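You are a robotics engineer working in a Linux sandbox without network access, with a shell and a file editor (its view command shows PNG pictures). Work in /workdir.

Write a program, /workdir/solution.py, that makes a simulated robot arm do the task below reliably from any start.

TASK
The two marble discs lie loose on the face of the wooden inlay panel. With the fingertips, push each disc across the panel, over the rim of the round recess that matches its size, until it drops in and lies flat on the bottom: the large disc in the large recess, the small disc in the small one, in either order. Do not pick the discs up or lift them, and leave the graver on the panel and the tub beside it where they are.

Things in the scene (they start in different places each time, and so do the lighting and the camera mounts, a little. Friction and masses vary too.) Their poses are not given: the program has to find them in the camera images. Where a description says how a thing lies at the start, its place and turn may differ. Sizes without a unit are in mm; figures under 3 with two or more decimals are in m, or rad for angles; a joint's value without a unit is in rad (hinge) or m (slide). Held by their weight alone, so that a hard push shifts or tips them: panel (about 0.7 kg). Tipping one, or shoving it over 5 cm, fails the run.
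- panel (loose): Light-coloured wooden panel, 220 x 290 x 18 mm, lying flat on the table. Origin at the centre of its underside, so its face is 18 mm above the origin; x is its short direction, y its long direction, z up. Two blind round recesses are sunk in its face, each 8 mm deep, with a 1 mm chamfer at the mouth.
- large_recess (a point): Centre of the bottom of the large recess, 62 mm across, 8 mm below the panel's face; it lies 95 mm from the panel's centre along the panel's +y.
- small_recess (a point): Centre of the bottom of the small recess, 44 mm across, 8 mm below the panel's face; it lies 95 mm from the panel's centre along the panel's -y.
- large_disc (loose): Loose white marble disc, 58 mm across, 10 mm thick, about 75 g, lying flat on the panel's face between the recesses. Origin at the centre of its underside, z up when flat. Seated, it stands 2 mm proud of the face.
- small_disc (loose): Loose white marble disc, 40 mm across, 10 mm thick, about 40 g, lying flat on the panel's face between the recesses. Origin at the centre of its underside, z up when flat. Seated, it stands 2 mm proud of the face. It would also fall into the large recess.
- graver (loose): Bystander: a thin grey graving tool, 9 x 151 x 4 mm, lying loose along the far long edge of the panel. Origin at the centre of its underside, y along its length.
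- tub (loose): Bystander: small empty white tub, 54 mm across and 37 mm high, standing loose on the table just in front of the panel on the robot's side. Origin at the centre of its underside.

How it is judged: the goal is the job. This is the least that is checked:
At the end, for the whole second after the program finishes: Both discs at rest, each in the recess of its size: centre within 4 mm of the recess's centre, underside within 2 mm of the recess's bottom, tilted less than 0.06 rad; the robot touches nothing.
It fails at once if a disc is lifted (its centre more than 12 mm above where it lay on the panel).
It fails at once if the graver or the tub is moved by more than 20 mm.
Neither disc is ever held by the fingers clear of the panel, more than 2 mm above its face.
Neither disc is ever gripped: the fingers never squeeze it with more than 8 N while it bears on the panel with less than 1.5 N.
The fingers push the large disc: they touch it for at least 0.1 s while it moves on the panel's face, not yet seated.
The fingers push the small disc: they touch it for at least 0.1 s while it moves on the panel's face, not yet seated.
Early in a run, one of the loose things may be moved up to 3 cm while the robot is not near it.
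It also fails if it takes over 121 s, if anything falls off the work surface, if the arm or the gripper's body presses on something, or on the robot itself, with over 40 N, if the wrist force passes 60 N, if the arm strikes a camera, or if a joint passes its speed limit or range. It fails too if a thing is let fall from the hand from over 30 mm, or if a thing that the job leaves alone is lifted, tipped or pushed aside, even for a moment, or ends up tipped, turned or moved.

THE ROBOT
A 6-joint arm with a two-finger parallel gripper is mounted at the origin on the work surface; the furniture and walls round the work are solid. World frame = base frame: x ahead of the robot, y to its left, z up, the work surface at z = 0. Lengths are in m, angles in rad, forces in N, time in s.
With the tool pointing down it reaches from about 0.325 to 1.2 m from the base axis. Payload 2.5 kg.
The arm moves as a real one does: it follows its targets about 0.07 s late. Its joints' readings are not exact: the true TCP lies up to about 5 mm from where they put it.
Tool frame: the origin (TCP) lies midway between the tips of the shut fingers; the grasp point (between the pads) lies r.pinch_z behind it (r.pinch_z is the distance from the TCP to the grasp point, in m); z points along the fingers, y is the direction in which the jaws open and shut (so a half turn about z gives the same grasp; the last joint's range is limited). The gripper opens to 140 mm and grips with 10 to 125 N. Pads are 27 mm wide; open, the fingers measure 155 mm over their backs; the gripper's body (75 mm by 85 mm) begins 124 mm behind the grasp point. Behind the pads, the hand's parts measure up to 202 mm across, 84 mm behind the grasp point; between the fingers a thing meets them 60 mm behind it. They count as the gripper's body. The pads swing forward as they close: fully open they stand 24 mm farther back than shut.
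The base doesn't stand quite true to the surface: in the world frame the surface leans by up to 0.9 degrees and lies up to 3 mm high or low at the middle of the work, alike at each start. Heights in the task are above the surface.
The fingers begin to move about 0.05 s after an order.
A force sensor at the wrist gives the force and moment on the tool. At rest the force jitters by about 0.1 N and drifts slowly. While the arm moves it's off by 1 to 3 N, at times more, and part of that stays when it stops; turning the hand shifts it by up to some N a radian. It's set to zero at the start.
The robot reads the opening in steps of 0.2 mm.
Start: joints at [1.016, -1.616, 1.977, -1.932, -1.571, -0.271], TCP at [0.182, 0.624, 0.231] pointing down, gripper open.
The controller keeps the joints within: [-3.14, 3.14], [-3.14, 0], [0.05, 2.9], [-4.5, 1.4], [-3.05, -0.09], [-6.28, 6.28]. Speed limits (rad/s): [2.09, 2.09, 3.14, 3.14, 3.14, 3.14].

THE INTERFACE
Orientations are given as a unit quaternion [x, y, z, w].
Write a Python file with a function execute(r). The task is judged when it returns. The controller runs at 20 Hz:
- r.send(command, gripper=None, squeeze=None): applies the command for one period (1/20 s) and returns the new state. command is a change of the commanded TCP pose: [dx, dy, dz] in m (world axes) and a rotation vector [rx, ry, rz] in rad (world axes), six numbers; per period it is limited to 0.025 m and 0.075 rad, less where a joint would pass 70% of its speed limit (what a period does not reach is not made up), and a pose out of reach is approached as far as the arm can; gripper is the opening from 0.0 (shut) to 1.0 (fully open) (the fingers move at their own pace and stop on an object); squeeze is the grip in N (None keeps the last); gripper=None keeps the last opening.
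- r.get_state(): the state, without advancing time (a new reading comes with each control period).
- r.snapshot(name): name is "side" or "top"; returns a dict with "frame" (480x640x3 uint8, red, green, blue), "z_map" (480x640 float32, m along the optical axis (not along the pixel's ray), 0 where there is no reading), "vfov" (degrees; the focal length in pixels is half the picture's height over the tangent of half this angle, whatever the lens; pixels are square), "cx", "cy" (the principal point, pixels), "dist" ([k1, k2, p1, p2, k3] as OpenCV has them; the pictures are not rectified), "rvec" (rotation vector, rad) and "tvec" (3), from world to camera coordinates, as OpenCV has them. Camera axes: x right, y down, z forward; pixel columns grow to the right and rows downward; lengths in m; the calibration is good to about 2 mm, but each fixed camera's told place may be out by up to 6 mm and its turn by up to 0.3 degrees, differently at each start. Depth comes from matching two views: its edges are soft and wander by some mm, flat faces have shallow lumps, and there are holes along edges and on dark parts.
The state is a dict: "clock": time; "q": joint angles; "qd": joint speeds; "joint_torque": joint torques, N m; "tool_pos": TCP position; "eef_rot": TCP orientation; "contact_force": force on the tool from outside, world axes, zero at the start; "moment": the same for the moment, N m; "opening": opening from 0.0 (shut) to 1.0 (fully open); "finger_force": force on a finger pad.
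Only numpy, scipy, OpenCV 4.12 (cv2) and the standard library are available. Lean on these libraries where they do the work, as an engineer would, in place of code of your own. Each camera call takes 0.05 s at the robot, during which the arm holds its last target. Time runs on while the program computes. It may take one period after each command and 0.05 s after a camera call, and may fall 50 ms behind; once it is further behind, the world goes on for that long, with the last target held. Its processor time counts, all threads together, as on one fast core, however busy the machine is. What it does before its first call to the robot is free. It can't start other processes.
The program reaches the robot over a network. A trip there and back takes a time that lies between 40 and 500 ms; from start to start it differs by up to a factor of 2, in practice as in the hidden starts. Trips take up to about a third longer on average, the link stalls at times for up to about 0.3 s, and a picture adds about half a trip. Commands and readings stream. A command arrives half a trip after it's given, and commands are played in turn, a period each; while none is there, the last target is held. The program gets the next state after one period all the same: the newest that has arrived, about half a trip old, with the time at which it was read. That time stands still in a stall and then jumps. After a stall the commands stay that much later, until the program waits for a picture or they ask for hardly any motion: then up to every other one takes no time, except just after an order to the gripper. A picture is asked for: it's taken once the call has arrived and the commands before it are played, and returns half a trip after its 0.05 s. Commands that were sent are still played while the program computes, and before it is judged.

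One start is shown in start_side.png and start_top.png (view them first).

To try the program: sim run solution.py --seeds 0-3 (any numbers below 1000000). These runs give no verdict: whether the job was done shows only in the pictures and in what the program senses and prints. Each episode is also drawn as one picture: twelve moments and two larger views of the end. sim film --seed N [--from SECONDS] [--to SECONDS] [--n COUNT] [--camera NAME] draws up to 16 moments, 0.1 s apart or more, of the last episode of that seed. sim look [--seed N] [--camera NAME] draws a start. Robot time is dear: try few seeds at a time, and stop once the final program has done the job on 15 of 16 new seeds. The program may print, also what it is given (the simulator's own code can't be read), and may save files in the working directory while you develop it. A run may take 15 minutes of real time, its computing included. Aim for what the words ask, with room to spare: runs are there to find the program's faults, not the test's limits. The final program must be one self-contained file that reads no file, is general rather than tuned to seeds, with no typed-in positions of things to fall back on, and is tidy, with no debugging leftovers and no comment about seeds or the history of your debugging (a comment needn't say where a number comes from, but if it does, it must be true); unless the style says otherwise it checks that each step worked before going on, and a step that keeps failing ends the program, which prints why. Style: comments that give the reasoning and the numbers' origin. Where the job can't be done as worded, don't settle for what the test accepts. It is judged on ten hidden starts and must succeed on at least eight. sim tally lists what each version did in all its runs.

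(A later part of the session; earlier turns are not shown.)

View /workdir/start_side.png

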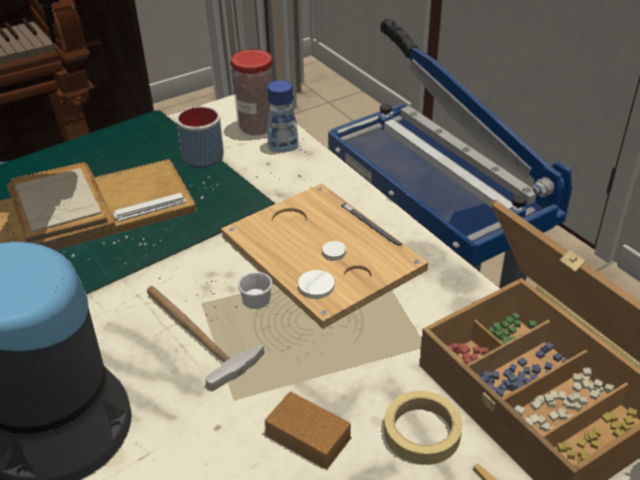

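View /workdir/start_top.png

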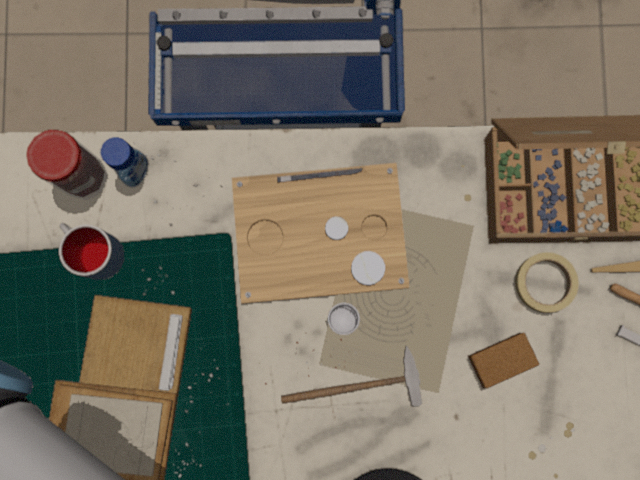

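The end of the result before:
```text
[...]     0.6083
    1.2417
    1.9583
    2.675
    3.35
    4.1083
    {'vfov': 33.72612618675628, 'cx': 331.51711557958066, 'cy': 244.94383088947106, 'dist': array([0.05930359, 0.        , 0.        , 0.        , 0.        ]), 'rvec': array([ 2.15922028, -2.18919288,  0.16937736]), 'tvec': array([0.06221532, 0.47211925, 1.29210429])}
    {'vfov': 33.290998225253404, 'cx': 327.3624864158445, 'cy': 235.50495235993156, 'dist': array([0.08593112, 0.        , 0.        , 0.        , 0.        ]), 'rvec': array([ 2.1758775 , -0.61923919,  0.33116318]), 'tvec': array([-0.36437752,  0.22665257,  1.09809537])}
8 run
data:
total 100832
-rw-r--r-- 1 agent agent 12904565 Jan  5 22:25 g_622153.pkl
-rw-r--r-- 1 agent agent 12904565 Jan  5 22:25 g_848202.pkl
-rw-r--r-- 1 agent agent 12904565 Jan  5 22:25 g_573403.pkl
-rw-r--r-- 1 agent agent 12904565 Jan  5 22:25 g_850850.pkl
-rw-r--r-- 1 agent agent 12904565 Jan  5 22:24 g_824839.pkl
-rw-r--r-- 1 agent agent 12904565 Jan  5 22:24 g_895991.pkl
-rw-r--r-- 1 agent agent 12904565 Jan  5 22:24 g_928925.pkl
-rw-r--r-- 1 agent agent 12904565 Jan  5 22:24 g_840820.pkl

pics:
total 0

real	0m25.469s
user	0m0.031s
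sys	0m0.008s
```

```bash
cd /workdir; cat > viz.py <<'E'
import numpy as np, cv2, pickle, glob
def cam(s):
    f=240/np.tan(np.radians(s['vfov'])/2)
    K=np.array([[f,0,s['cx']],[0,f,s['cy']],[0,0,1]]); R=cv2.Rodrigues(s['rvec'])[0]
    return K,R,-R.T@s['tvec']
def cloud(s):
    K,R,C=cam(s)
    u,v=np.meshgrid(np.arange(640.),np.arange(480.))
    n=cv2.undistortPoints(np.stack([u,v],-1).reshape(-1,1,2),K,s['dist']).reshape(480,640,2)
    d=np.concatenate([n,np.ones((480,640,1))],-1)@R
    return C+d*s['z_map'][...,None]
if __name__=='__main__':
  A=[];B=[];S=[]
  for f in sorted(glob.glob('data/g_*')):
    o=pickle.load(open(f,'rb')); s=o['top'][0]; P=cloud(s); print(cam(s)[2],cam(o['side'][0])[2],P[235,320])
    A.append(s['frame'][120:360,190:450,::-1])
    h=cv2.applyColorMap(np.clip((P[...,2]+.01)/.05*255,0,255).astype('u1'),cv2.COLORMAP_TURBO); h[s['z_map']==0]=0
    B.append(h[120:360,190:450])
  im=np.vstack([np.hstack(A[:4]),np.hstack(B[:4]),np.hstack(A[4:]),np.hstack(B[4:])])
  cv2.imwrite('v.png',cv2.resize(im,None,fx=1.7,fy=1.7,interpolation=cv2.INTER_CUBIC))
E
python3 viz.py
```

View /workdir/v.png

```text
[0.29600092 0.07238862 1.36811954] [-0.09474116 -0.77736296  0.89834014] [0.49221386 0.08902885 0.01470102]
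[0.31302978 0.1014148  1.33717173] [-0.09569421 -0.7915429   0.86848043] [0.49095667 0.07450193 0.01977757]
[0.31169928 0.09251405 1.34051329] [-0.08000344 -0.76731859  0.89729456] [0.48064536 0.0928687  0.01824538]
[0.31314578 0.08474226 1.36436293] [-0.09794563 -0.77488969  0.88907768] [0.49523507 0.09775198 0.01801592]
[0.28822398 0.09110491 1.36705605] [-0.06900289 -0.77761822  0.88328666] [0.50543636 0.09489941 0.01535508]
[0.31390014 0.09069529 1.33713158] [-0.09098803 -0.76604414  0.89781216] [0.51876983 0.0877833  0.0153661 ]
[0.31190892 0.10323802 1.34491731] [-0.09751194 -0.77248454  0.87407435] [0.51514139 0.11067503 0.01258763]
[0.29787939 0.08520637 1.36939417] [-0.07490884 -0.77240794  0.8924359 ] [0.49941179 0.0982296  0.01798441]
```

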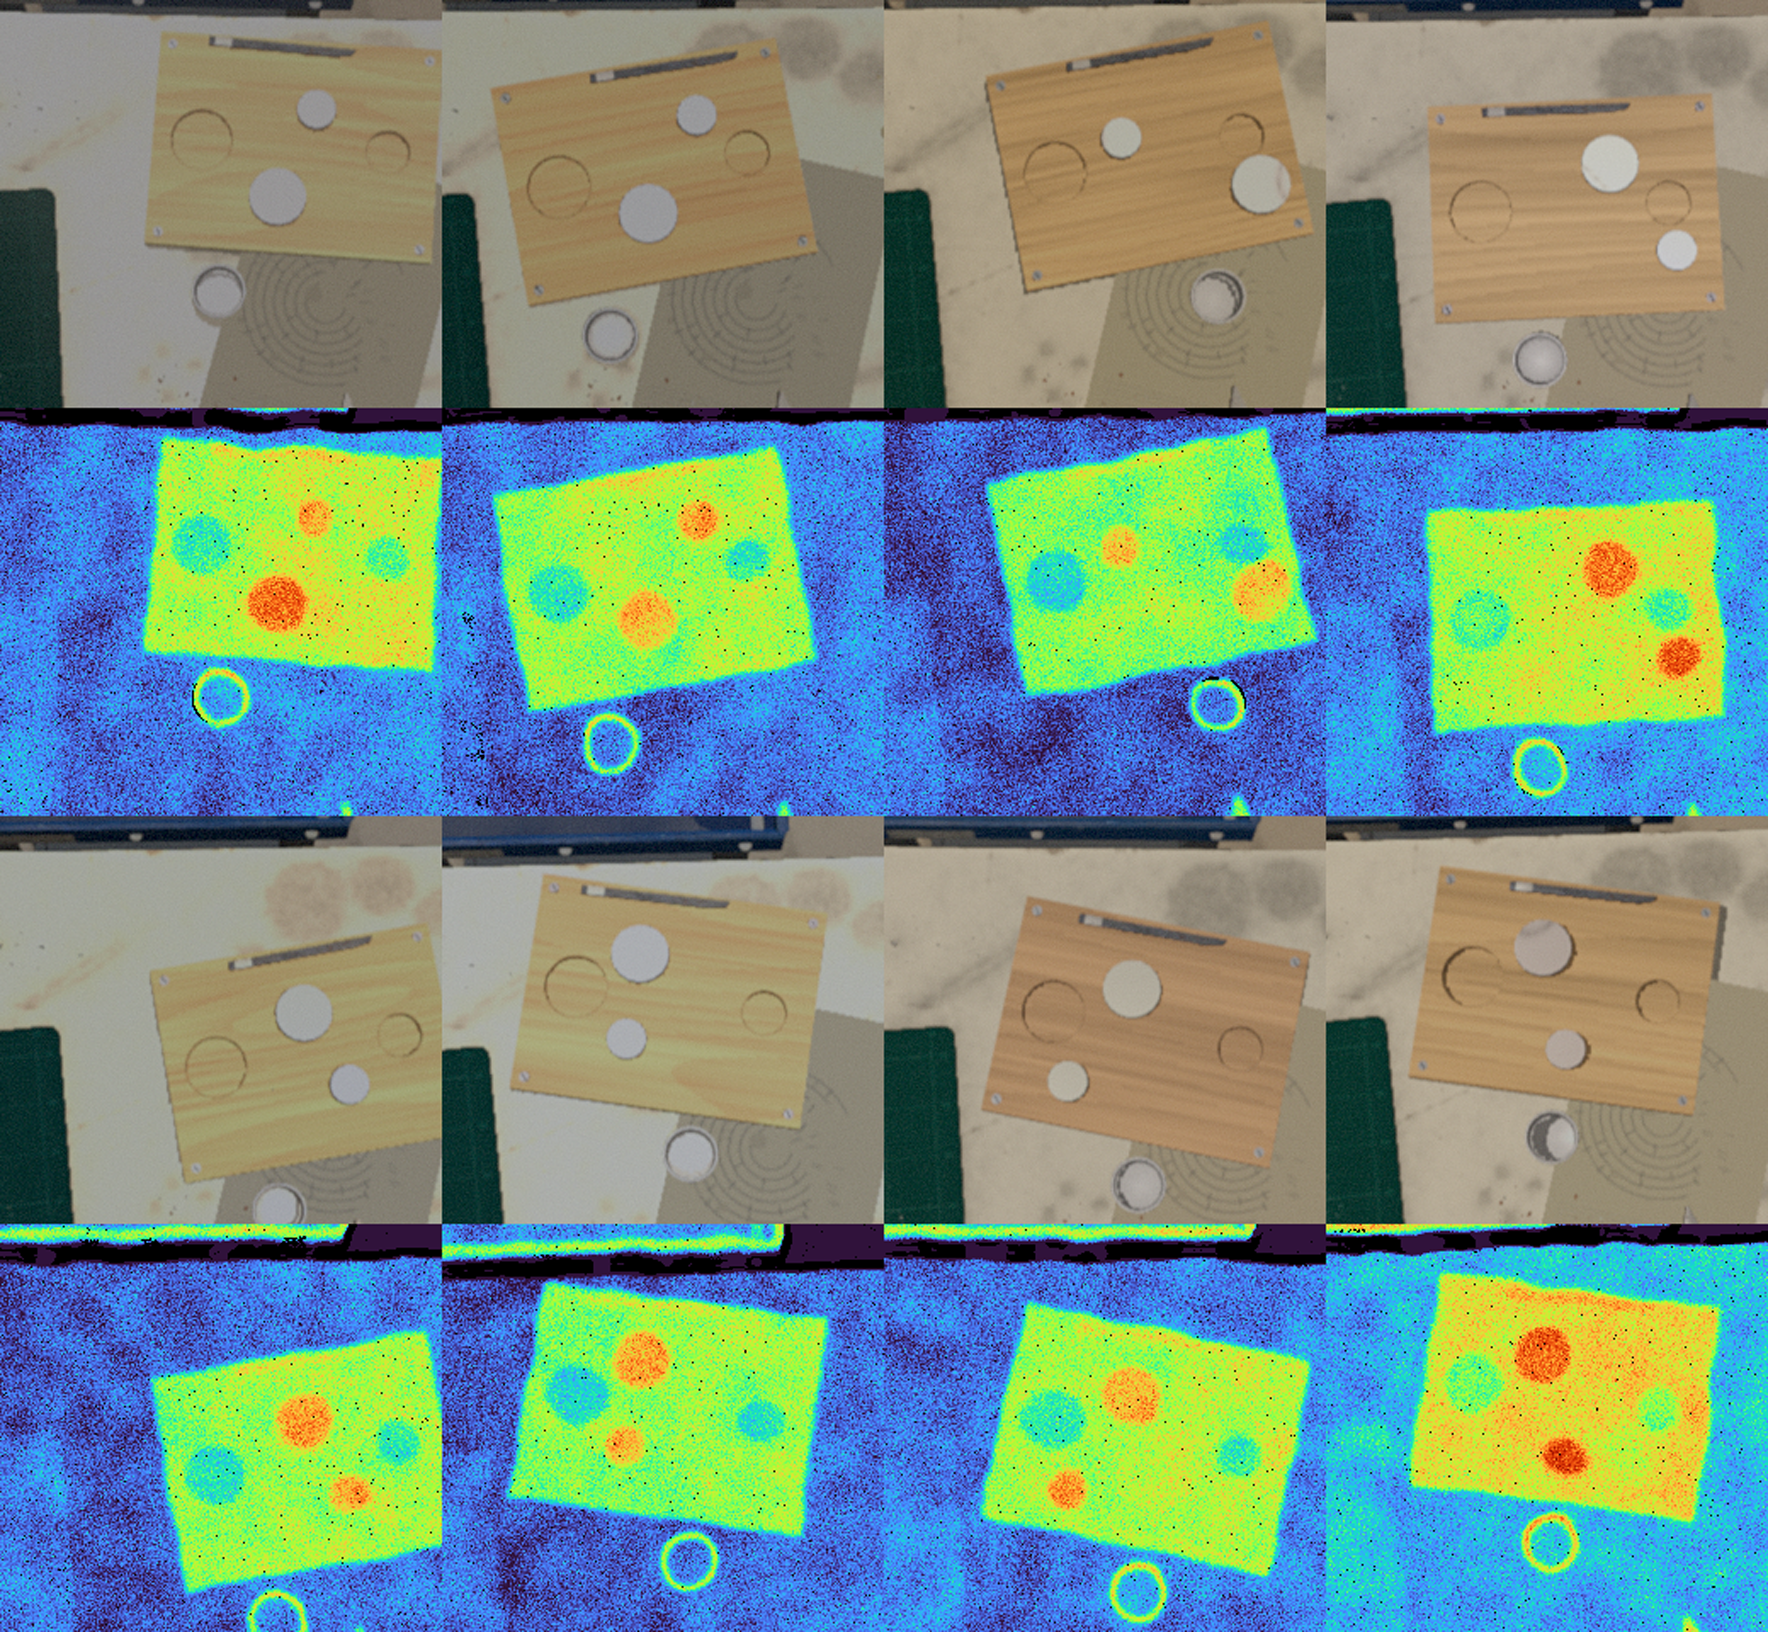

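```bash
cd /workdir; cat > v2.py <<'E'
from viz import *
A=[]
for f in sorted(glob.glob('data/g_*'))[1::3]:
    o=pickle.load(open(f,'rb')); s=o['top'][0]; K,R,C=cam(s)
    X,Y=np.meshgrid(np.arange(.68,.33,-.0007),np.arange(.28,-.13,-.0007),indexing='ij')
    uv=cv2.projectPoints(np.stack([X,Y,X*0+.018],-1).reshape(-1,3),s['rvec'],s['tvec'],K,s['dist'])[0].reshape(*X.shape,2).astype('f4')
    im=cv2.remap(s['frame'],uv,None,cv2.INTER_CUBIC).astype('f4')
    c=(im[...,0]-im[...,2])/im.sum(-1); c2=1-3*im[...,2]/im.sum(-1)
    g=lambda c:np.repeat(np.clip(c*255,0,255)[...,None],3,-1)
    A.append(np.hstack([im[...,::-1],g(c/.3),g(c2/.45)]))
    z=[t['z_map'][200:280,280:380] for t in o['top']]; m=(z[0]>0)&(z[1]>0); d=np.where(m,z[0]-z[1],0); print(d.std(),cv2.GaussianBlur(d,(0,0),6).std())
cv2.imwrite('v.png',np.vstack(A))
E
python3 v2.py
```

View /workdir/v.png

```text
0.003964508 0.0008464918
0.0042329617 0.00091275363
0.0042074565 0.0010299619
[ WARN:0@0.485] global loadsave.cpp:1063 imwrite_ Unsupported depth image for selected encoder is fallbacked to CV_8U.
```

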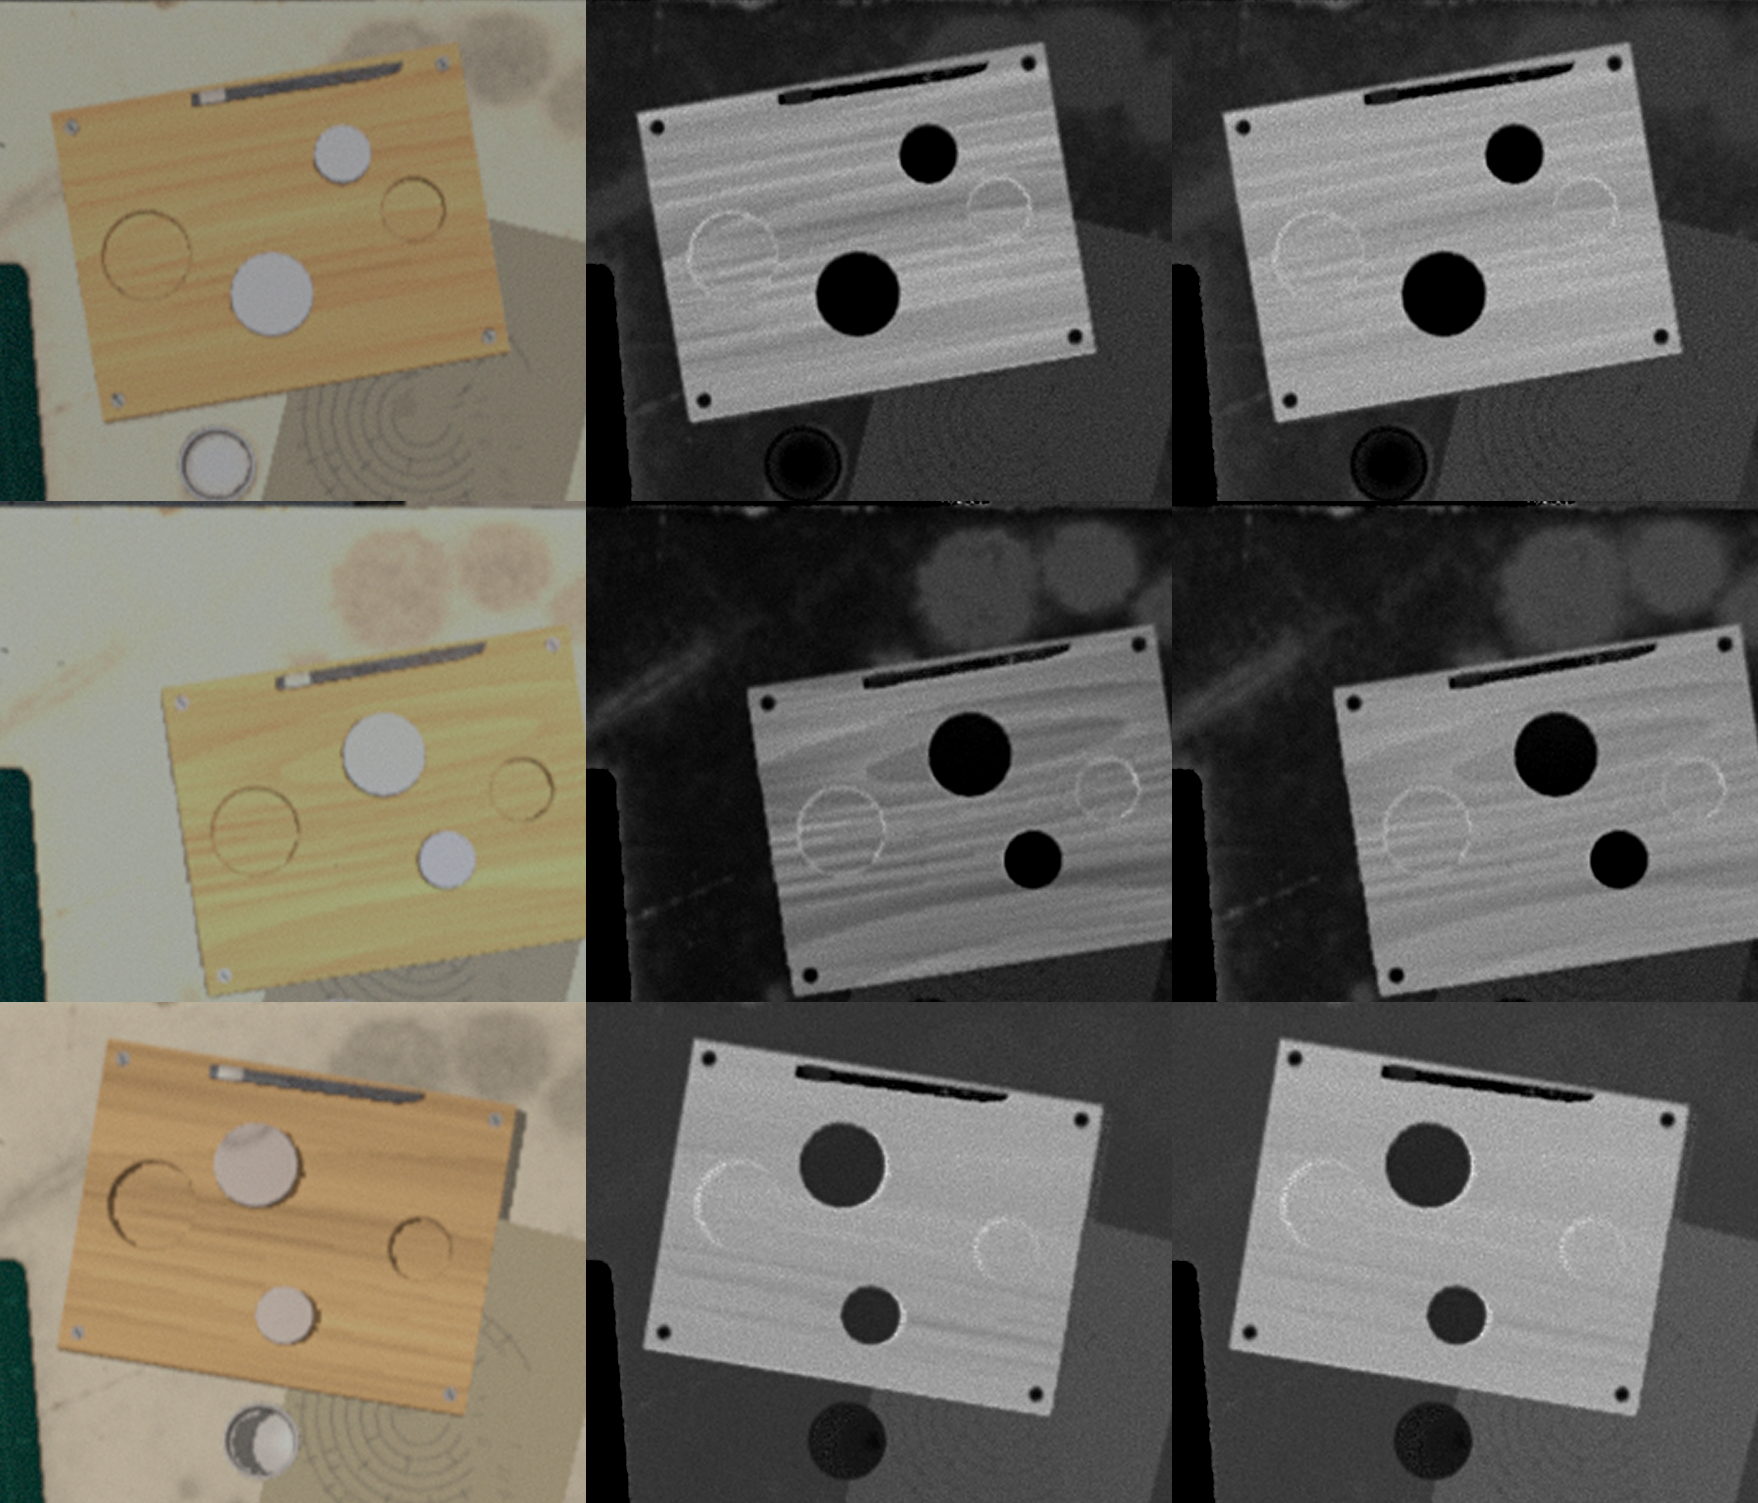

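```bash
cd /workdir; cat > p1.py <<'E'
"""Push two marble discs into their recesses in a wooden panel.

The partly open fingers serve as a fork: a disc pushed by the front edges of both pads centres
itself on them, without being gripped. The top camera finds the panel and the discs. Camera and arm
may disagree by a centimetre while a recess leaves 2 mm a side, so the two are tied together on the
spot: in height by touching the panel, and sideways by stopping short of the recess and looking
where the fork has left the disc. Every push is planned from a fresh picture and checked in the next.
"""
from collections import namedtuple

import cv2
import numpy as np
from scipy import ndimage
from scipy.optimize import least_squares
from scipy.spatial.transform import Rotation

# Sizes from the task's description, in m.
PANEL_HALF = np.array([0.110, 0.145])
PANEL_HEIGHT = 0.018
DISC_HEIGHT = 0.010
SEATED_HEIGHT = 0.002
STROKE = 0.140
PAD_HALF_WIDTH = 0.0135
FINGER_THICKNESS = 0.0075       # (155 mm over the backs - 140 mm opening) / 2
PERIOD = 0.05

Disc = namedtuple("Disc", "name radius recess_radius recess_y")
LARGE = Disc("large", 0.029, 0.031, 0.095)
SMALL = Disc("small", 0.020, 0.022, -0.095)
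DISCS = (LARGE, SMALL)


class Failure(Exception):
    """A step did not work; the message says why."""


def unit(angle):
    return np.stack([np.cos(angle), np.sin(angle)], -1)


def left_of(v):
    return np.stack([-v[..., 1], v[..., 0]], -1)


def length(v):
    return np.linalg.norm(v, axis=-1)


# ---------------------------------------------------------------- seeing

class View:
    """One picture of the top camera, as maps of place, height and woodiness."""

    def __init__(self, shot):
        self.shot = shot
        depth = shot["z_map"]
        rows, cols = depth.shape
        focal = rows / 2 / np.tan(np.radians(shot["vfov"]) / 2)
        self.intrinsics = np.array([[focal, 0, shot["cx"]], [0, focal, shot["cy"]], [0, 0, 1]])
        turn = cv2.Rodrigues(shot["rvec"])[0]
        self.eye = -turn.T @ shot["tvec"]
        pixels = np.dstack(np.meshgrid(np.arange(cols), np.arange(rows))).astype(np.float32)
        flat = cv2.undistortPoints(pixels.reshape(-1, 1, 2), self.intrinsics, shot["dist"])
        self.rays = np.dstack([flat.reshape(rows, cols, 2), np.ones_like(depth)]) @ turn
        self.points = self.eye + self.rays * depth[..., None]
        self.valid = depth > 0
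        self.table = self._fit_table()
        height = self.points[..., 2] - self.table_z(self.points[..., :2])
        # The median fills small holes and tames the depth's noise, about 3 mm per pixel.
        self.height = cv2.medianBlur(np.where(self.valid, height, 0).astype(np.float32), 5)
        # Lack of blue: about 0.3 on the wood and 0.15 or less round it, in light and shadow alike.
        colour = shot["frame"].astype(np.float32) + 1
        self.woodiness = 1 - 3 * colour[..., 2] / colour.sum(-1)

    def _fit_table(self):
        """The work surface as z = a x + b y + c, from the points in an ever thinner slab."""
        points = self.points[::4, ::4][self.valid[::4, ::4]]
        basis = np.c_[points[:, :2], np.ones(len(points))]
        plane = np.zeros(3)
        for slab in (0.025, 0.012, 0.008, 0.006, 0.006):
            near = np.abs(basis @ plane - points[:, 2]) < slab
            plane = np.linalg.lstsq(basis[near], points[near, 2], rcond=None)[0]
        return plane

    def table_z(self, xy):
        return xy @ self.table[:2] + self.table[2]

    def place(self, mask, height):
        """Where the rays of the masked pixels meet the level `height` above the table."""
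        rays = self.rays[mask]
        drop = self.table_z(self.eye[:2]) + height - self.eye[2]
        reach = drop / (rays[:, 2] - rays[:, :2] @ self.table[:2])
        return self.eye[:2] + rays[:, :2] * reach[:, None]

    def sample(self, image, xy, height):
        """The values of `image` at the places `xy`, `height` above the table."""
        points = np.concatenate([xy, (self.table_z(xy) + height)[..., None]], -1).reshape(-1, 3)
        pixels = cv2.projectPoints(points, self.shot["rvec"], self.shot["tvec"], self.intrinsics,
                                   self.shot["dist"])[0].reshape(-1, 2)
        values = ndimage.map_coordinates(image, pixels.T[::-1], order=1, mode="nearest")
        return values.reshape(xy.shape[:-1])

    def wood_edge(self, xy, towards_wood, height):
        """Shift points near an edge of the wood onto it: where the woodiness is half way up."""
        steps = np.linspace(-0.007, 0.007, 29)
        lines = xy[:, None] + towards_wood[:, None] * steps[:, None]
        profile = self.sample(self.woodiness, lines, np.reshape(height, (-1, 1)))
        low, high = profile[:, :5].mean(1, keepdims=True), profile[:, -5:].mean(1, keepdims=True)
        share = (profile - low) / np.maximum(high - low, 1e-3)
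        bare = 1 - np.clip(2 * share - 0.5, 0, 1)
        shift = steps[0] + (bare.sum(1) - 0.5) * (steps[1] - steps[0])
        return xy + towards_wood * shift[:, None], (high - low)[:, 0] > 0.07


class Scene:
    """The panel, the discs and what must not be touched, in world xy as the camera has it."""

    def __init__(self, view):
        self.view = view
        self._find_panel()
        for _ in range(2):
            self._fit_panel()
        self._sort_pixels()
        self.place = {disc: self._find_disc(disc) for disc in DISCS}
        self.recess = {disc: self.centre + left_of(unit(self.yaw)) * disc.recess_y for disc in DISCS}
        self.obstacles = self._find_obstacles()

    def face_z(self, xy):
        return self.view.table_z(xy) + PANEL_HEIGHT

    def inset(self, xy):
        """How far inside the panel's outline a place lies."""
        x_axis = unit(self.yaw)
        local = (xy - self.centre) @ np.stack([x_axis, left_of(x_axis)], -1)
        return (PANEL_HALF - np.abs(local)).min(-1)

    def _find_panel(self):
        """The raised wooden patch whose bounding rectangle has the panel's size."""
        view = self.view
        wood = cv2.blur(view.woodiness, (3, 3))
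        raised = (np.abs(view.height - PANEL_HEIGHT - 0.005) < 0.014).astype(np.uint8)
        labels, count = ndimage.label(cv2.morphologyEx(raised, cv2.MORPH_OPEN, np.ones((9, 9), np.uint8)))
        for label in 1 + np.argsort(-np.bincount(labels.ravel())[1:])[:5]:
            patch = labels == label
            # Depth edges wander by some mm, so the outline is taken from the colour near the patch.
            self.wood_level = np.median(wood[patch])
            near = cv2.dilate(patch.astype(np.uint8), np.ones((9, 9), np.uint8)) > 0
            xy = view.place(near & (wood > 0.75 * self.wood_level), PANEL_HEIGHT)
            centre, size, angle = cv2.minAreaRect(xy.astype(np.float32))
            if np.abs(np.sort(size) - 2 * PANEL_HALF).max() < 0.015:
                # The panel's x axis is its short direction, pointing away from the robot.
                short = np.radians(angle + (90 if size[0] > size[1] else 0))
                self.centre, self.yaw = np.array(centre), (short + np.pi / 2) % np.pi - np.pi / 2
                return
        raise Failure("the panel is not to be seen")

    def _fit_panel(self):
        """Fit the panel's place and turn to the colour edges along its four sides."""
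        side = np.repeat(np.arange(4), 40)
        half, span = PANEL_HALF[side % 2], PANEL_HALF[1 - side % 2]
        along = np.tile(np.linspace(-0.92, 0.92, 40), 4) * span
        outward = unit(self.yaw + side * np.pi / 2)
        xy = self.centre + outward * half[:, None] + left_of(outward) * along[:, None]
        # Where the camera sees a side wall the wood ends at the wall's foot, but the wall is dim
        # and carries about half of its weight in the blurred edge.
        wall_seen = ((self.view.eye[:2] - xy) * outward).sum(1) > 0
        edge, clear = self.view.wood_edge(xy, -outward, np.where(wall_seen, 0.5, 1) * PANEL_HEIGHT)
        if np.bincount(side[clear], minlength=4).min() < 6:
            raise Failure("a side of the panel is hidden")

        def misfit(p):      # x, y, turn, and a swelling that takes up the edges' common bias
            return (((edge - p[:2]) * unit(p[2] + side * np.pi / 2)).sum(1) - half - p[3])[clear]

        fit = least_squares(misfit, [*self.centre, self.yaw, 0], loss="soft_l1", f_scale=0.0003).x
        self.centre, self.yaw = fit[:2], fit[2]

    def _sort_pixels(self):
        """Mark how far each pixel lies inside the panel, and the ones on it that are not wood."""
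        view = self.view
        everywhere = np.ones_like(view.valid)
        self.pixel_inset = self.inset(view.place(everywhere, PANEL_HEIGHT)).reshape(everywhere.shape)
        self.not_wood = (self.pixel_inset > 0.003) & (cv2.blur(view.woodiness, (3, 3)) < 0.6 * self.wood_level)

    def _find_disc(self, disc):
        """The centre of the round patch of the disc's size, refined on its colour edge."""
        # The opening, about 20 mm wide, removes the graver and the screw heads.
        brush = cv2.getStructuringElement(cv2.MORPH_ELLIPSE, (11, 11))
        labels, count = ndimage.label(cv2.morphologyEx(self.not_wood.astype(np.uint8), cv2.MORPH_OPEN, brush))
        level = PANEL_HEIGHT + 0.7 * DISC_HEIGHT
        for label in range(1, count + 1):
            centre, radius = cv2.minEnclosingCircle(self.view.place(labels == label, level).astype(np.float32))
            if abs(radius - disc.radius) < 0.004:
                break
        else:
            raise Failure(f"the {disc.name} disc is not to be seen")
        outward = unit(np.linspace(0, 2 * np.pi, 60, endpoint=False))
        for _ in range(2):
            edge, clear = self.view.wood_edge(centre + disc.radius * outward, outward, level)
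            fit = least_squares(lambda p: length(edge[clear] - p[:2]) - p[2], [*centre, disc.radius],
                                loss="soft_l1", f_scale=0.0003).x
            centre = fit[:2]
        return centre

    def _find_obstacles(self):
        """Points, 4 mm apart, of what lies on the panel (graver) or stands near it (tub)."""
        view = self.view
        lying = view.place(self.not_wood, PANEL_HEIGHT)
        for disc in DISCS:
            lying = lying[length(lying - self.place[disc]) > disc.radius + 0.005]
        # The depth's soft edges make the tub's thin wall look half as high as it is.
        beside = (self.pixel_inset < -0.008) & (self.pixel_inset > -0.070) & view.valid
        standing = view.points[beside & (view.height > 0.014) & (view.height < 0.08)][:, :2]
        return np.unique(np.round(np.r_[lying, standing] / 0.004), axis=0) * 0.004

    def top_of(self, disc):
        """Height of the disc's top above the wood round it, and its tilt, from the depth."""
        view, centre = self.view, self.place[disc]
        spokes = unit(np.linspace(0, 2 * np.pi, 36, endpoint=False))
        top = (np.linspace(0.2, 0.7, 6)[:, None, None] * disc.radius * spokes).reshape(-1, 2)
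        ring = centre + (disc.radius + np.linspace(0.010, 0.018, 5))[:, None, None] * spokes
        face = np.median(view.sample(view.height, ring, PANEL_HEIGHT))
        heights = view.sample(view.height, centre + top, PANEL_HEIGHT) - face
        plane = np.linalg.lstsq(np.c_[top, np.ones(len(top))], heights, rcond=None)[0]
        return plane[2], length(plane[:2])
E
cat > t1.py <<'E'
from p1 import *
import pickle,glob,time
np.set_printoptions(precision=2,suppress=True,linewidth=200)
A=[]
for f in sorted(glob.glob('data/g_*')):
    o=pickle.load(open(f,'rb'))
    for s in o['top']:
        t=time.process_time(); v=View(s); sc=Scene(v); t=time.process_time()-t
        ex=unit(sc.yaw);ey=left_of(ex)
        g=np.dstack(np.meshgrid(np.arange(-8,8.1,.5),np.arange(-8,8.1,.5)))/1e3; S=[]
        for a in(-1,1):
          for b in(-1,1):
            l=g+[a*.098,b*.133]; w=np.clip(.7*sc.wood_level-v.sample(v.woodiness,sc.centre+l[...,:1]*ex+l[...,1:]*ey,.018),0,1); S.append((l*w[...,None]).sum((0,1))/w.sum())
        print('%.2f'%t,v.table*1e3,sc.centre*1e3,'%.4f'%sc.yaw,sc.place[LARGE]*1e3,sc.place[SMALL]*1e3,np.array([sc.top_of(d) for d in DISCS]).ravel()*1e3,'screw',np.mean(S,0)*1e3,np.abs(S).mean(0)*1e3)
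    X,Y=np.meshgrid(np.arange(.14,-.2,-.0008),np.arange(.18,-.18,-.0008),indexing='ij'); xy=np.dstack([X,Y])+sc.centre
    im=np.dstack([v.sample(s['frame'][...,c],xy,.018) for c in(2,1,0)]).copy()
    px=lambda p:tuple(int(round(k)) for k in((.18-(p[1]-sc.centre[1]))/.0008,(.14-(p[0]-sc.centre[0]))/.0008))
    for d in DISCS:
        for a in np.arange(0,6.28,.3): cv2.circle(im,px(sc.recess[d]+unit(a)*d.recess_radius),1,(255,0,0),-1); cv2.circle(im,px(sc.place[d]+unit(a)*d.radius),1,(0,150,0),-1)
    for p in sc.obstacles: cv2.circle(im,px(p),1,(0,0,255),-1)
    A.append(im)
cv2.imwrite('v.png',np.vstack([np.hstack(A[:4]),np.hstack(A[4:])]))
E
python3 t1.py
```

View /workdir/v.png

```text
0.28 [ 9.   -8.85 -4.04] [544.76  16.1 ] -0.0461 [491.88  32.68] [582.18  -5.09] [ 11.48  29.62   7.71 160.57] screw [0.59 0.01] [ 97.02 132.13]
0.48 [ 9.15 -8.71 -4.16] [544.72  16.1 ] -0.0466 [491.9   32.68] [582.13  -5.09] [10.98 48.63  9.92 98.25] screw [0.63 0.01] [ 97.01 132.11]
0.45 [ 8.66 -8.62 -3.96] [544.79  16.12] -0.0457 [491.87  32.66] [582.2   -5.09] [ 11.09  35.6    8.88 129.22] screw [ 0.58 -0.01] [ 97.02 132.11]
0.23 [10.39 -4.36 -6.14] [517.64  84.16] 0.1704 [473.76  90.05] [571.18  40.92] [  8.77 102.2   10.24 127.19] screw [ 0.31 -0.07] [ 96.94 131.89]
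0.43 [10.04 -4.33 -6.03] [517.67  84.15] 0.1706 [473.77  90.04] [571.18  40.92] [  9.02  86.53  10.12 167.46] screw [ 0.3  -0.08] [ 96.91 131.89]
0.43 [10.7  -4.29 -6.14] [517.6   84.17] 0.1708 [473.73  90.04] [571.15  40.92] [ 8.45 60.9   9.25 82.99] screw [ 0.32 -0.09] [ 96.9  131.88]
0.23 [ 4.5  -1.8  -5.48] [522.23  49.6 ] 0.1805 [489.53 -60.9 ] [538.34  76.39] [  9.21 106.41   9.08  88.58] screw [ 0.43 -0.49] [ 96.89 131.85]
0.42 [ 4.99 -2.4  -5.72] [522.22  49.63] 0.1809 [489.49 -60.91] [538.35  76.42] [ 8.03 87.04  9.83 14.25] screw [ 0.4  -0.53] [ 96.86 131.84]
0.42 [ 4.84 -1.83 -5.68] [522.19  49.63] 0.1809 [489.53 -60.9 ] [538.33  76.42] [ 9.61 77.23  9.04 19.23] screw [ 0.47 -0.51] [ 96.85 131.87]
0.23 [ 3.94 -9.61 -0.66] [483.67  70.76] 0.0340 [526.54  34.79] [438.26 -30.56] [ 9.96 22.31 10.83 54.31] screw [0.1  0.08] [ 96.87 131.91]
0.43 [ 3.36 -9.49 -0.41] [483.7   70.77] 0.0342 [526.56  34.8 ] [438.27 -30.56] [10.98 24.12 10.91 17.75] screw [0.08 0.08] [ 96.88 131.93]
0.43 [ 3.98 -9.23 -0.61] [483.65  70.77] 0.0340 [526.5   34.81] [438.26 -30.54] [11.27 51.35 10.9  56.93] screw [0.1  0.06] [ 96.86 131.92]
0.22 [ 4.06 -5.43 -3.92] [463.83   8.61] 0.1546 [501.98  11.85] [428.53 -32.17] [ 10.93  37.43  10.13 123.91] screw [ 0.21 -0.41] [ 96.68 131.59]
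0.43 [ 4.14 -5.74 -3.97] [463.84   8.61] 0.1545 [501.96  11.84] [428.5  -32.18] [ 11.34  18.27   9.8  106.37] screw [ 0.19 -0.4 ] [ 96.69 131.58]
0.43 [ 4.12 -5.63 -3.96] [463.86   8.61] 0.1545 [501.99  11.85] [428.51 -32.17] [ 11.88  54.11   9.8  190.62] screw [ 0.17 -0.39] [ 96.69 131.58]
0.22 [ 3.43 -5.52 -3.76] [530.95  81.09] -0.1730 [577.41 109.47] [492.58 125.34] [ 11.23  34.2    9.75 181.09] screw [0.42 0.29] [ 96.51 131.42]
0.43 [ 2.49 -5.24 -3.37] [530.98  81.1 ] -0.1729 [577.45 109.48] [492.59 125.35] [ 9.91 10.51  9.03 58.34] screw [0.41 0.27] [ 96.54 131.42]
0.42 [ 3.07 -5.64 -3.6 ] [530.96  81.11] -0.1728 [577.42 109.46] [492.57 125.34] [10.62 18.69  8.91 46.84] screw [0.42 0.26] [ 96.51 131.43]
0.23 [ 4.3  -4.68 -2.84] [496.52  69.67] -0.1980 [536.8   84.67] [444.64 147.69] [ 7.92 64.12 11.04 57.45] screw [0.25 0.23] [ 97.03 132.03]
0.42 [ 4.85 -4.83 -3.09] [496.52  69.69] -0.1980 [536.77  84.7 ] [444.63 147.71] [ 9.12 96.48  9.85 87.75] screw [0.23 0.2 ] [ 97.03 132.04]
0.42 [ 4.39 -4.92 -3.  ] [496.57  69.7 ] -0.1982 [536.84  84.67] [444.6  147.69] [ 9.19 21.5   9.   81.46] screw [0.21 0.18] [ 97.04 132.05]
0.22 [ 7.08 -2.99  0.28] [522.18  79.63] -0.1648 [563.91 101.01] [459.7   81.15] [ 8.64 44.66 12.13 81.18] screw [0.33 0.22] [ 96.86 131.73]
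0.43 [ 6.89 -3.51  0.32] [522.21  79.65] -0.1648 [563.94 101.02] [459.72  81.15] [  8.34  29.4   11.   105.24] screw [0.32 0.21] [ 96.85 131.73]
0.43 [ 7.59 -3.41  0.14] [522.15  79.61] -0.1649 [563.93 100.98] [459.7   81.16] [ 8.9  57.7  10.38 41.41] screw [0.35 0.23] [ 96.85 131.71]
```

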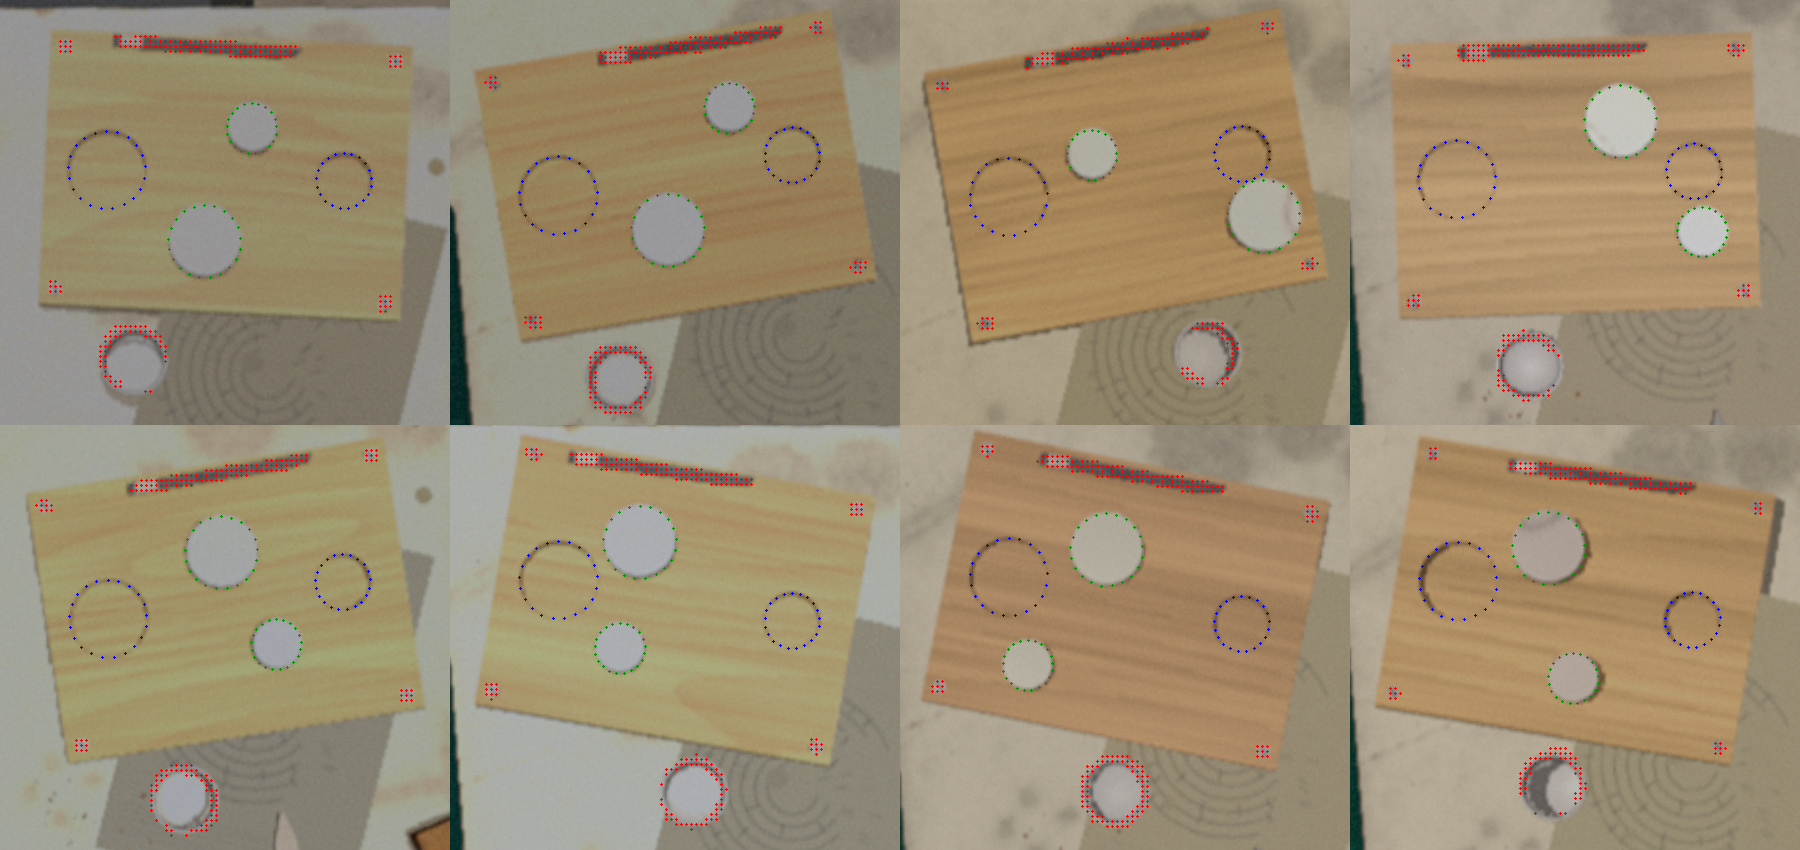

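```bash
cd /workdir; python3 - <<'E'
s=open('p1.py').read()
s=s.replace('''at the wall's foot, but the wall is dim
        # and carries about half of its weight in the blurred edge.''','''at the wall's foot, not at its top.''').replace("np.where(wall_seen, 0.5, 1) * PANEL_HEIGHT","np.where(wall_seen, 0, PANEL_HEIGHT)")
open('p1.py','w').write(s)
E
python3 t1.py | sed 's/.*screw//' | awk 'NR%3==0'
cat > e1.py <<'E'
import pickle
np.set_printoptions(precision=2,suppress=True,linewidth=200)
def execute(r):
    s=r.get_state(); st={'p':s['tool_pos'].copy(),'yaw':2*np.arctan2(.6,.8)}
    def mv(p,yaw,v=.25,g=None):
        d=np.array(p)-st['p']; dy=yaw-st['yaw']; n=int(max(length(d)/v,abs(dy)/.8,.3)/.05)+1
        for k in np.diff((1-np.cos(np.linspace(0,np.pi,n+1)))/2): s=r.send([*(d*k),0,0,dy*k],gripper=g)
        st['p']=np.array(p,float);st['yaw']=yaw
    def wait(n):
        for i in range(n): s=r.send([0]*6)
        print(s['clock'],'err',(s['tool_pos']-st['p'])*1e3,s['contact_force'],s['opening']*140); return s
    pics=[]
    def pic():
        pics.append(np.vstack([r.snapshot(n)['frame'][...,::-1] for n in('top','side')]))
    sc=Scene(View(r.snapshot('top')))
    mv([.36,.36,.2],0,g=.037/.14); wait(12); pic()
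    sc=Scene(View(r.snapshot('top')))
    a,b=sc.place[LARGE],sc.recess[LARGE]; u=(b-a)/length(b-a); yaw=np.arctan2(u[1],u[0]); p=a-u*.058; z=sc.face_z(p)
    print(a,b,sc.inset(p))
    mv([*p,z+.06],yaw); mv([*p,z+.012],yaw,.05); s=wait(14); f0=s['contact_force']
    for i in range(300):
        dz=-np.clip(st['p'][2]-(s['tool_pos'][2]-.0012),0,.0003); st['p'][2]+=dz
        s=r.send([0,0,dz,0,0,0]); f=s['contact_force']-f0
        if i%10==0 or f[2]>.7: print(s['clock'],(st['p'][2]-z)*1e3,(s['tool_pos'][2]-z)*1e3,f)
        if f[2]>4: break
    zt=s['tool_pos'][2]
    for i in range(14):
        s=r.send([0]*6); print(s['clock'],(s['tool_pos'][2]-z)*1e3,s['contact_force']-f0,s['opening']*140)
    mv([*p,zt+.004],yaw); pic()
    e=b-u*(.03+.0223+.0135); mv([*e,zt+.004],yaw,.03); wait(12); pic()
    mv([*(e-u*.005),zt+.004],yaw); mv([*(e-u*.005),zt+.06],yaw); mv([.33,-.1,.12],yaw); wait(10); pic()
    s2=Scene(View(r.snapshot('top'))); print((s2.place[LARGE]-(b-u*.03))*1e3)
    cv2.imwrite('v.png',np.hstack(pics))
E
cat p1.py e1.py > exp.py; sim run exp.py --seeds 1
```

View /workdir/v.png

```text
 [ 0.07 -0.02] [ 97.02 132.11]
 [-0.09 -0.09] [ 96.9  131.88]
 [ 0.03 -0.51] [ 96.85 131.87]
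 [-0.18  0.05] [ 96.86 131.92]
 [-0.11 -0.39] [ 96.69 131.58]
 [0.03 0.24] [ 96.51 131.43]
 [-0.1   0.16] [ 97.04 132.06]
 [-0.15  0.19] [ 96.85 131.71]
seed 1: ran (31.27 s, 0.26 s of it while the program computed)
  peaks (forces smoothed over 0.04 s; joint_speed as a share of its limit): {'wrist_N': 26.0, 'joint_speed': 0.64}
  printed:
    2.725 err [-2.72  4.05  0.47] [-1.27 -1.7   0.28] 36.959999999999994
    [ 0.49 -0.06] [0.51 0.14] -0.013925690492486847
    8.8917 err [-0.05  0.03 -0.07] [0.37 0.13 0.13] 36.959999999999994
    8.9417 11.700000000000001 11.960923537629805 [-0.26  0.12  0.05]
    9.4083 10.793358261566956 11.966938604515859 [-0.08  0.39  0.24]
    9.9167 9.576216092878798 10.791789100001168 [-0.1   0.1   0.02]
    10.4333 8.361410799686738 9.56933461397196 [0.1  0.18 0.2 ]
    10.925 7.248415798560411 8.36284594008103 [0.13 0.14 0.05]
    11.4167 6.745754706635186 7.657519382217844 [ 0.13  0.23 -0.14]
    11.9083 5.920184696560126 7.012684746198426 [0.08 0.25 0.15]
    12.3667 4.722832589360867 5.9333706846344585 [ 0.01  0.16 -0.08]
    12.9083 3.5079074425237255 4.71476196649504 [-0.14  0.24 -0.  ]
    13.4083 2.886903243373375 3.8537261682847124 [-0.1   0.02 -0.11]
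    13.9333 2.022707766688574 3.0864153102227334 [-0.3   0.52  1.35]
    13.9833 1.8864153102227337 2.961102790504372 [-3.06  2.46  9.97]
    14.025 2.9066259781625625 [-3.4   2.55 13.31] 36.959999999999994
    14.075 2.868964231155383 [-4.12  3.42 16.67] 36.959999999999994
    14.125 2.8583787886611223 [-4.28  3.6  17.77] 36.959999999999994
    14.1667 2.8650244309054216 [-4.25  3.34 17.42] 36.959999999999994
    14.2 2.867663035326427 [-4.31  3.53 17.11] 36.959999999999994
    14.25 2.870770146854036 [-4.33  3.47 17.06] 36.959999999999994
    14.3 2.8700348407236524 [-4.24  3.38 16.92] 36.959999999999994
    14.35 2.866053140160028 [-4.42  3.41 17.48] 36.959999999999994
    14.4 2.8299021883223756 [-5.32  4.12 20.12] 36.959999999999994
    14.45 2.7814227737489334 [-5.93  4.19 22.95] 36.959999999999994
    14.5 2.761149859959762 [-6.13  4.82 24.64] 36.959999999999994
    14.525 2.757478872473353 [-6.21  4.71 25.35] 36.959999999999994
    14.5667 2.7627932520815133 [-6.15  4.48 25.01] 36.959999999999994
    14.6167 2.767931021808898 [-6.    4.62 24.79] 36.959999999999994
    23.7 err [-0.01 -0.   -0.01] [ 0.33  0.33 -0.16] 36.959999999999994
    27.2333 err [21.09 21.12 -5.07] [1.67 2.16 0.34] 36.959999999999994
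    [-5.16  4.82]
seed 1 drawn, picture: /workdir/pics/film_9_1.png
1 run
```

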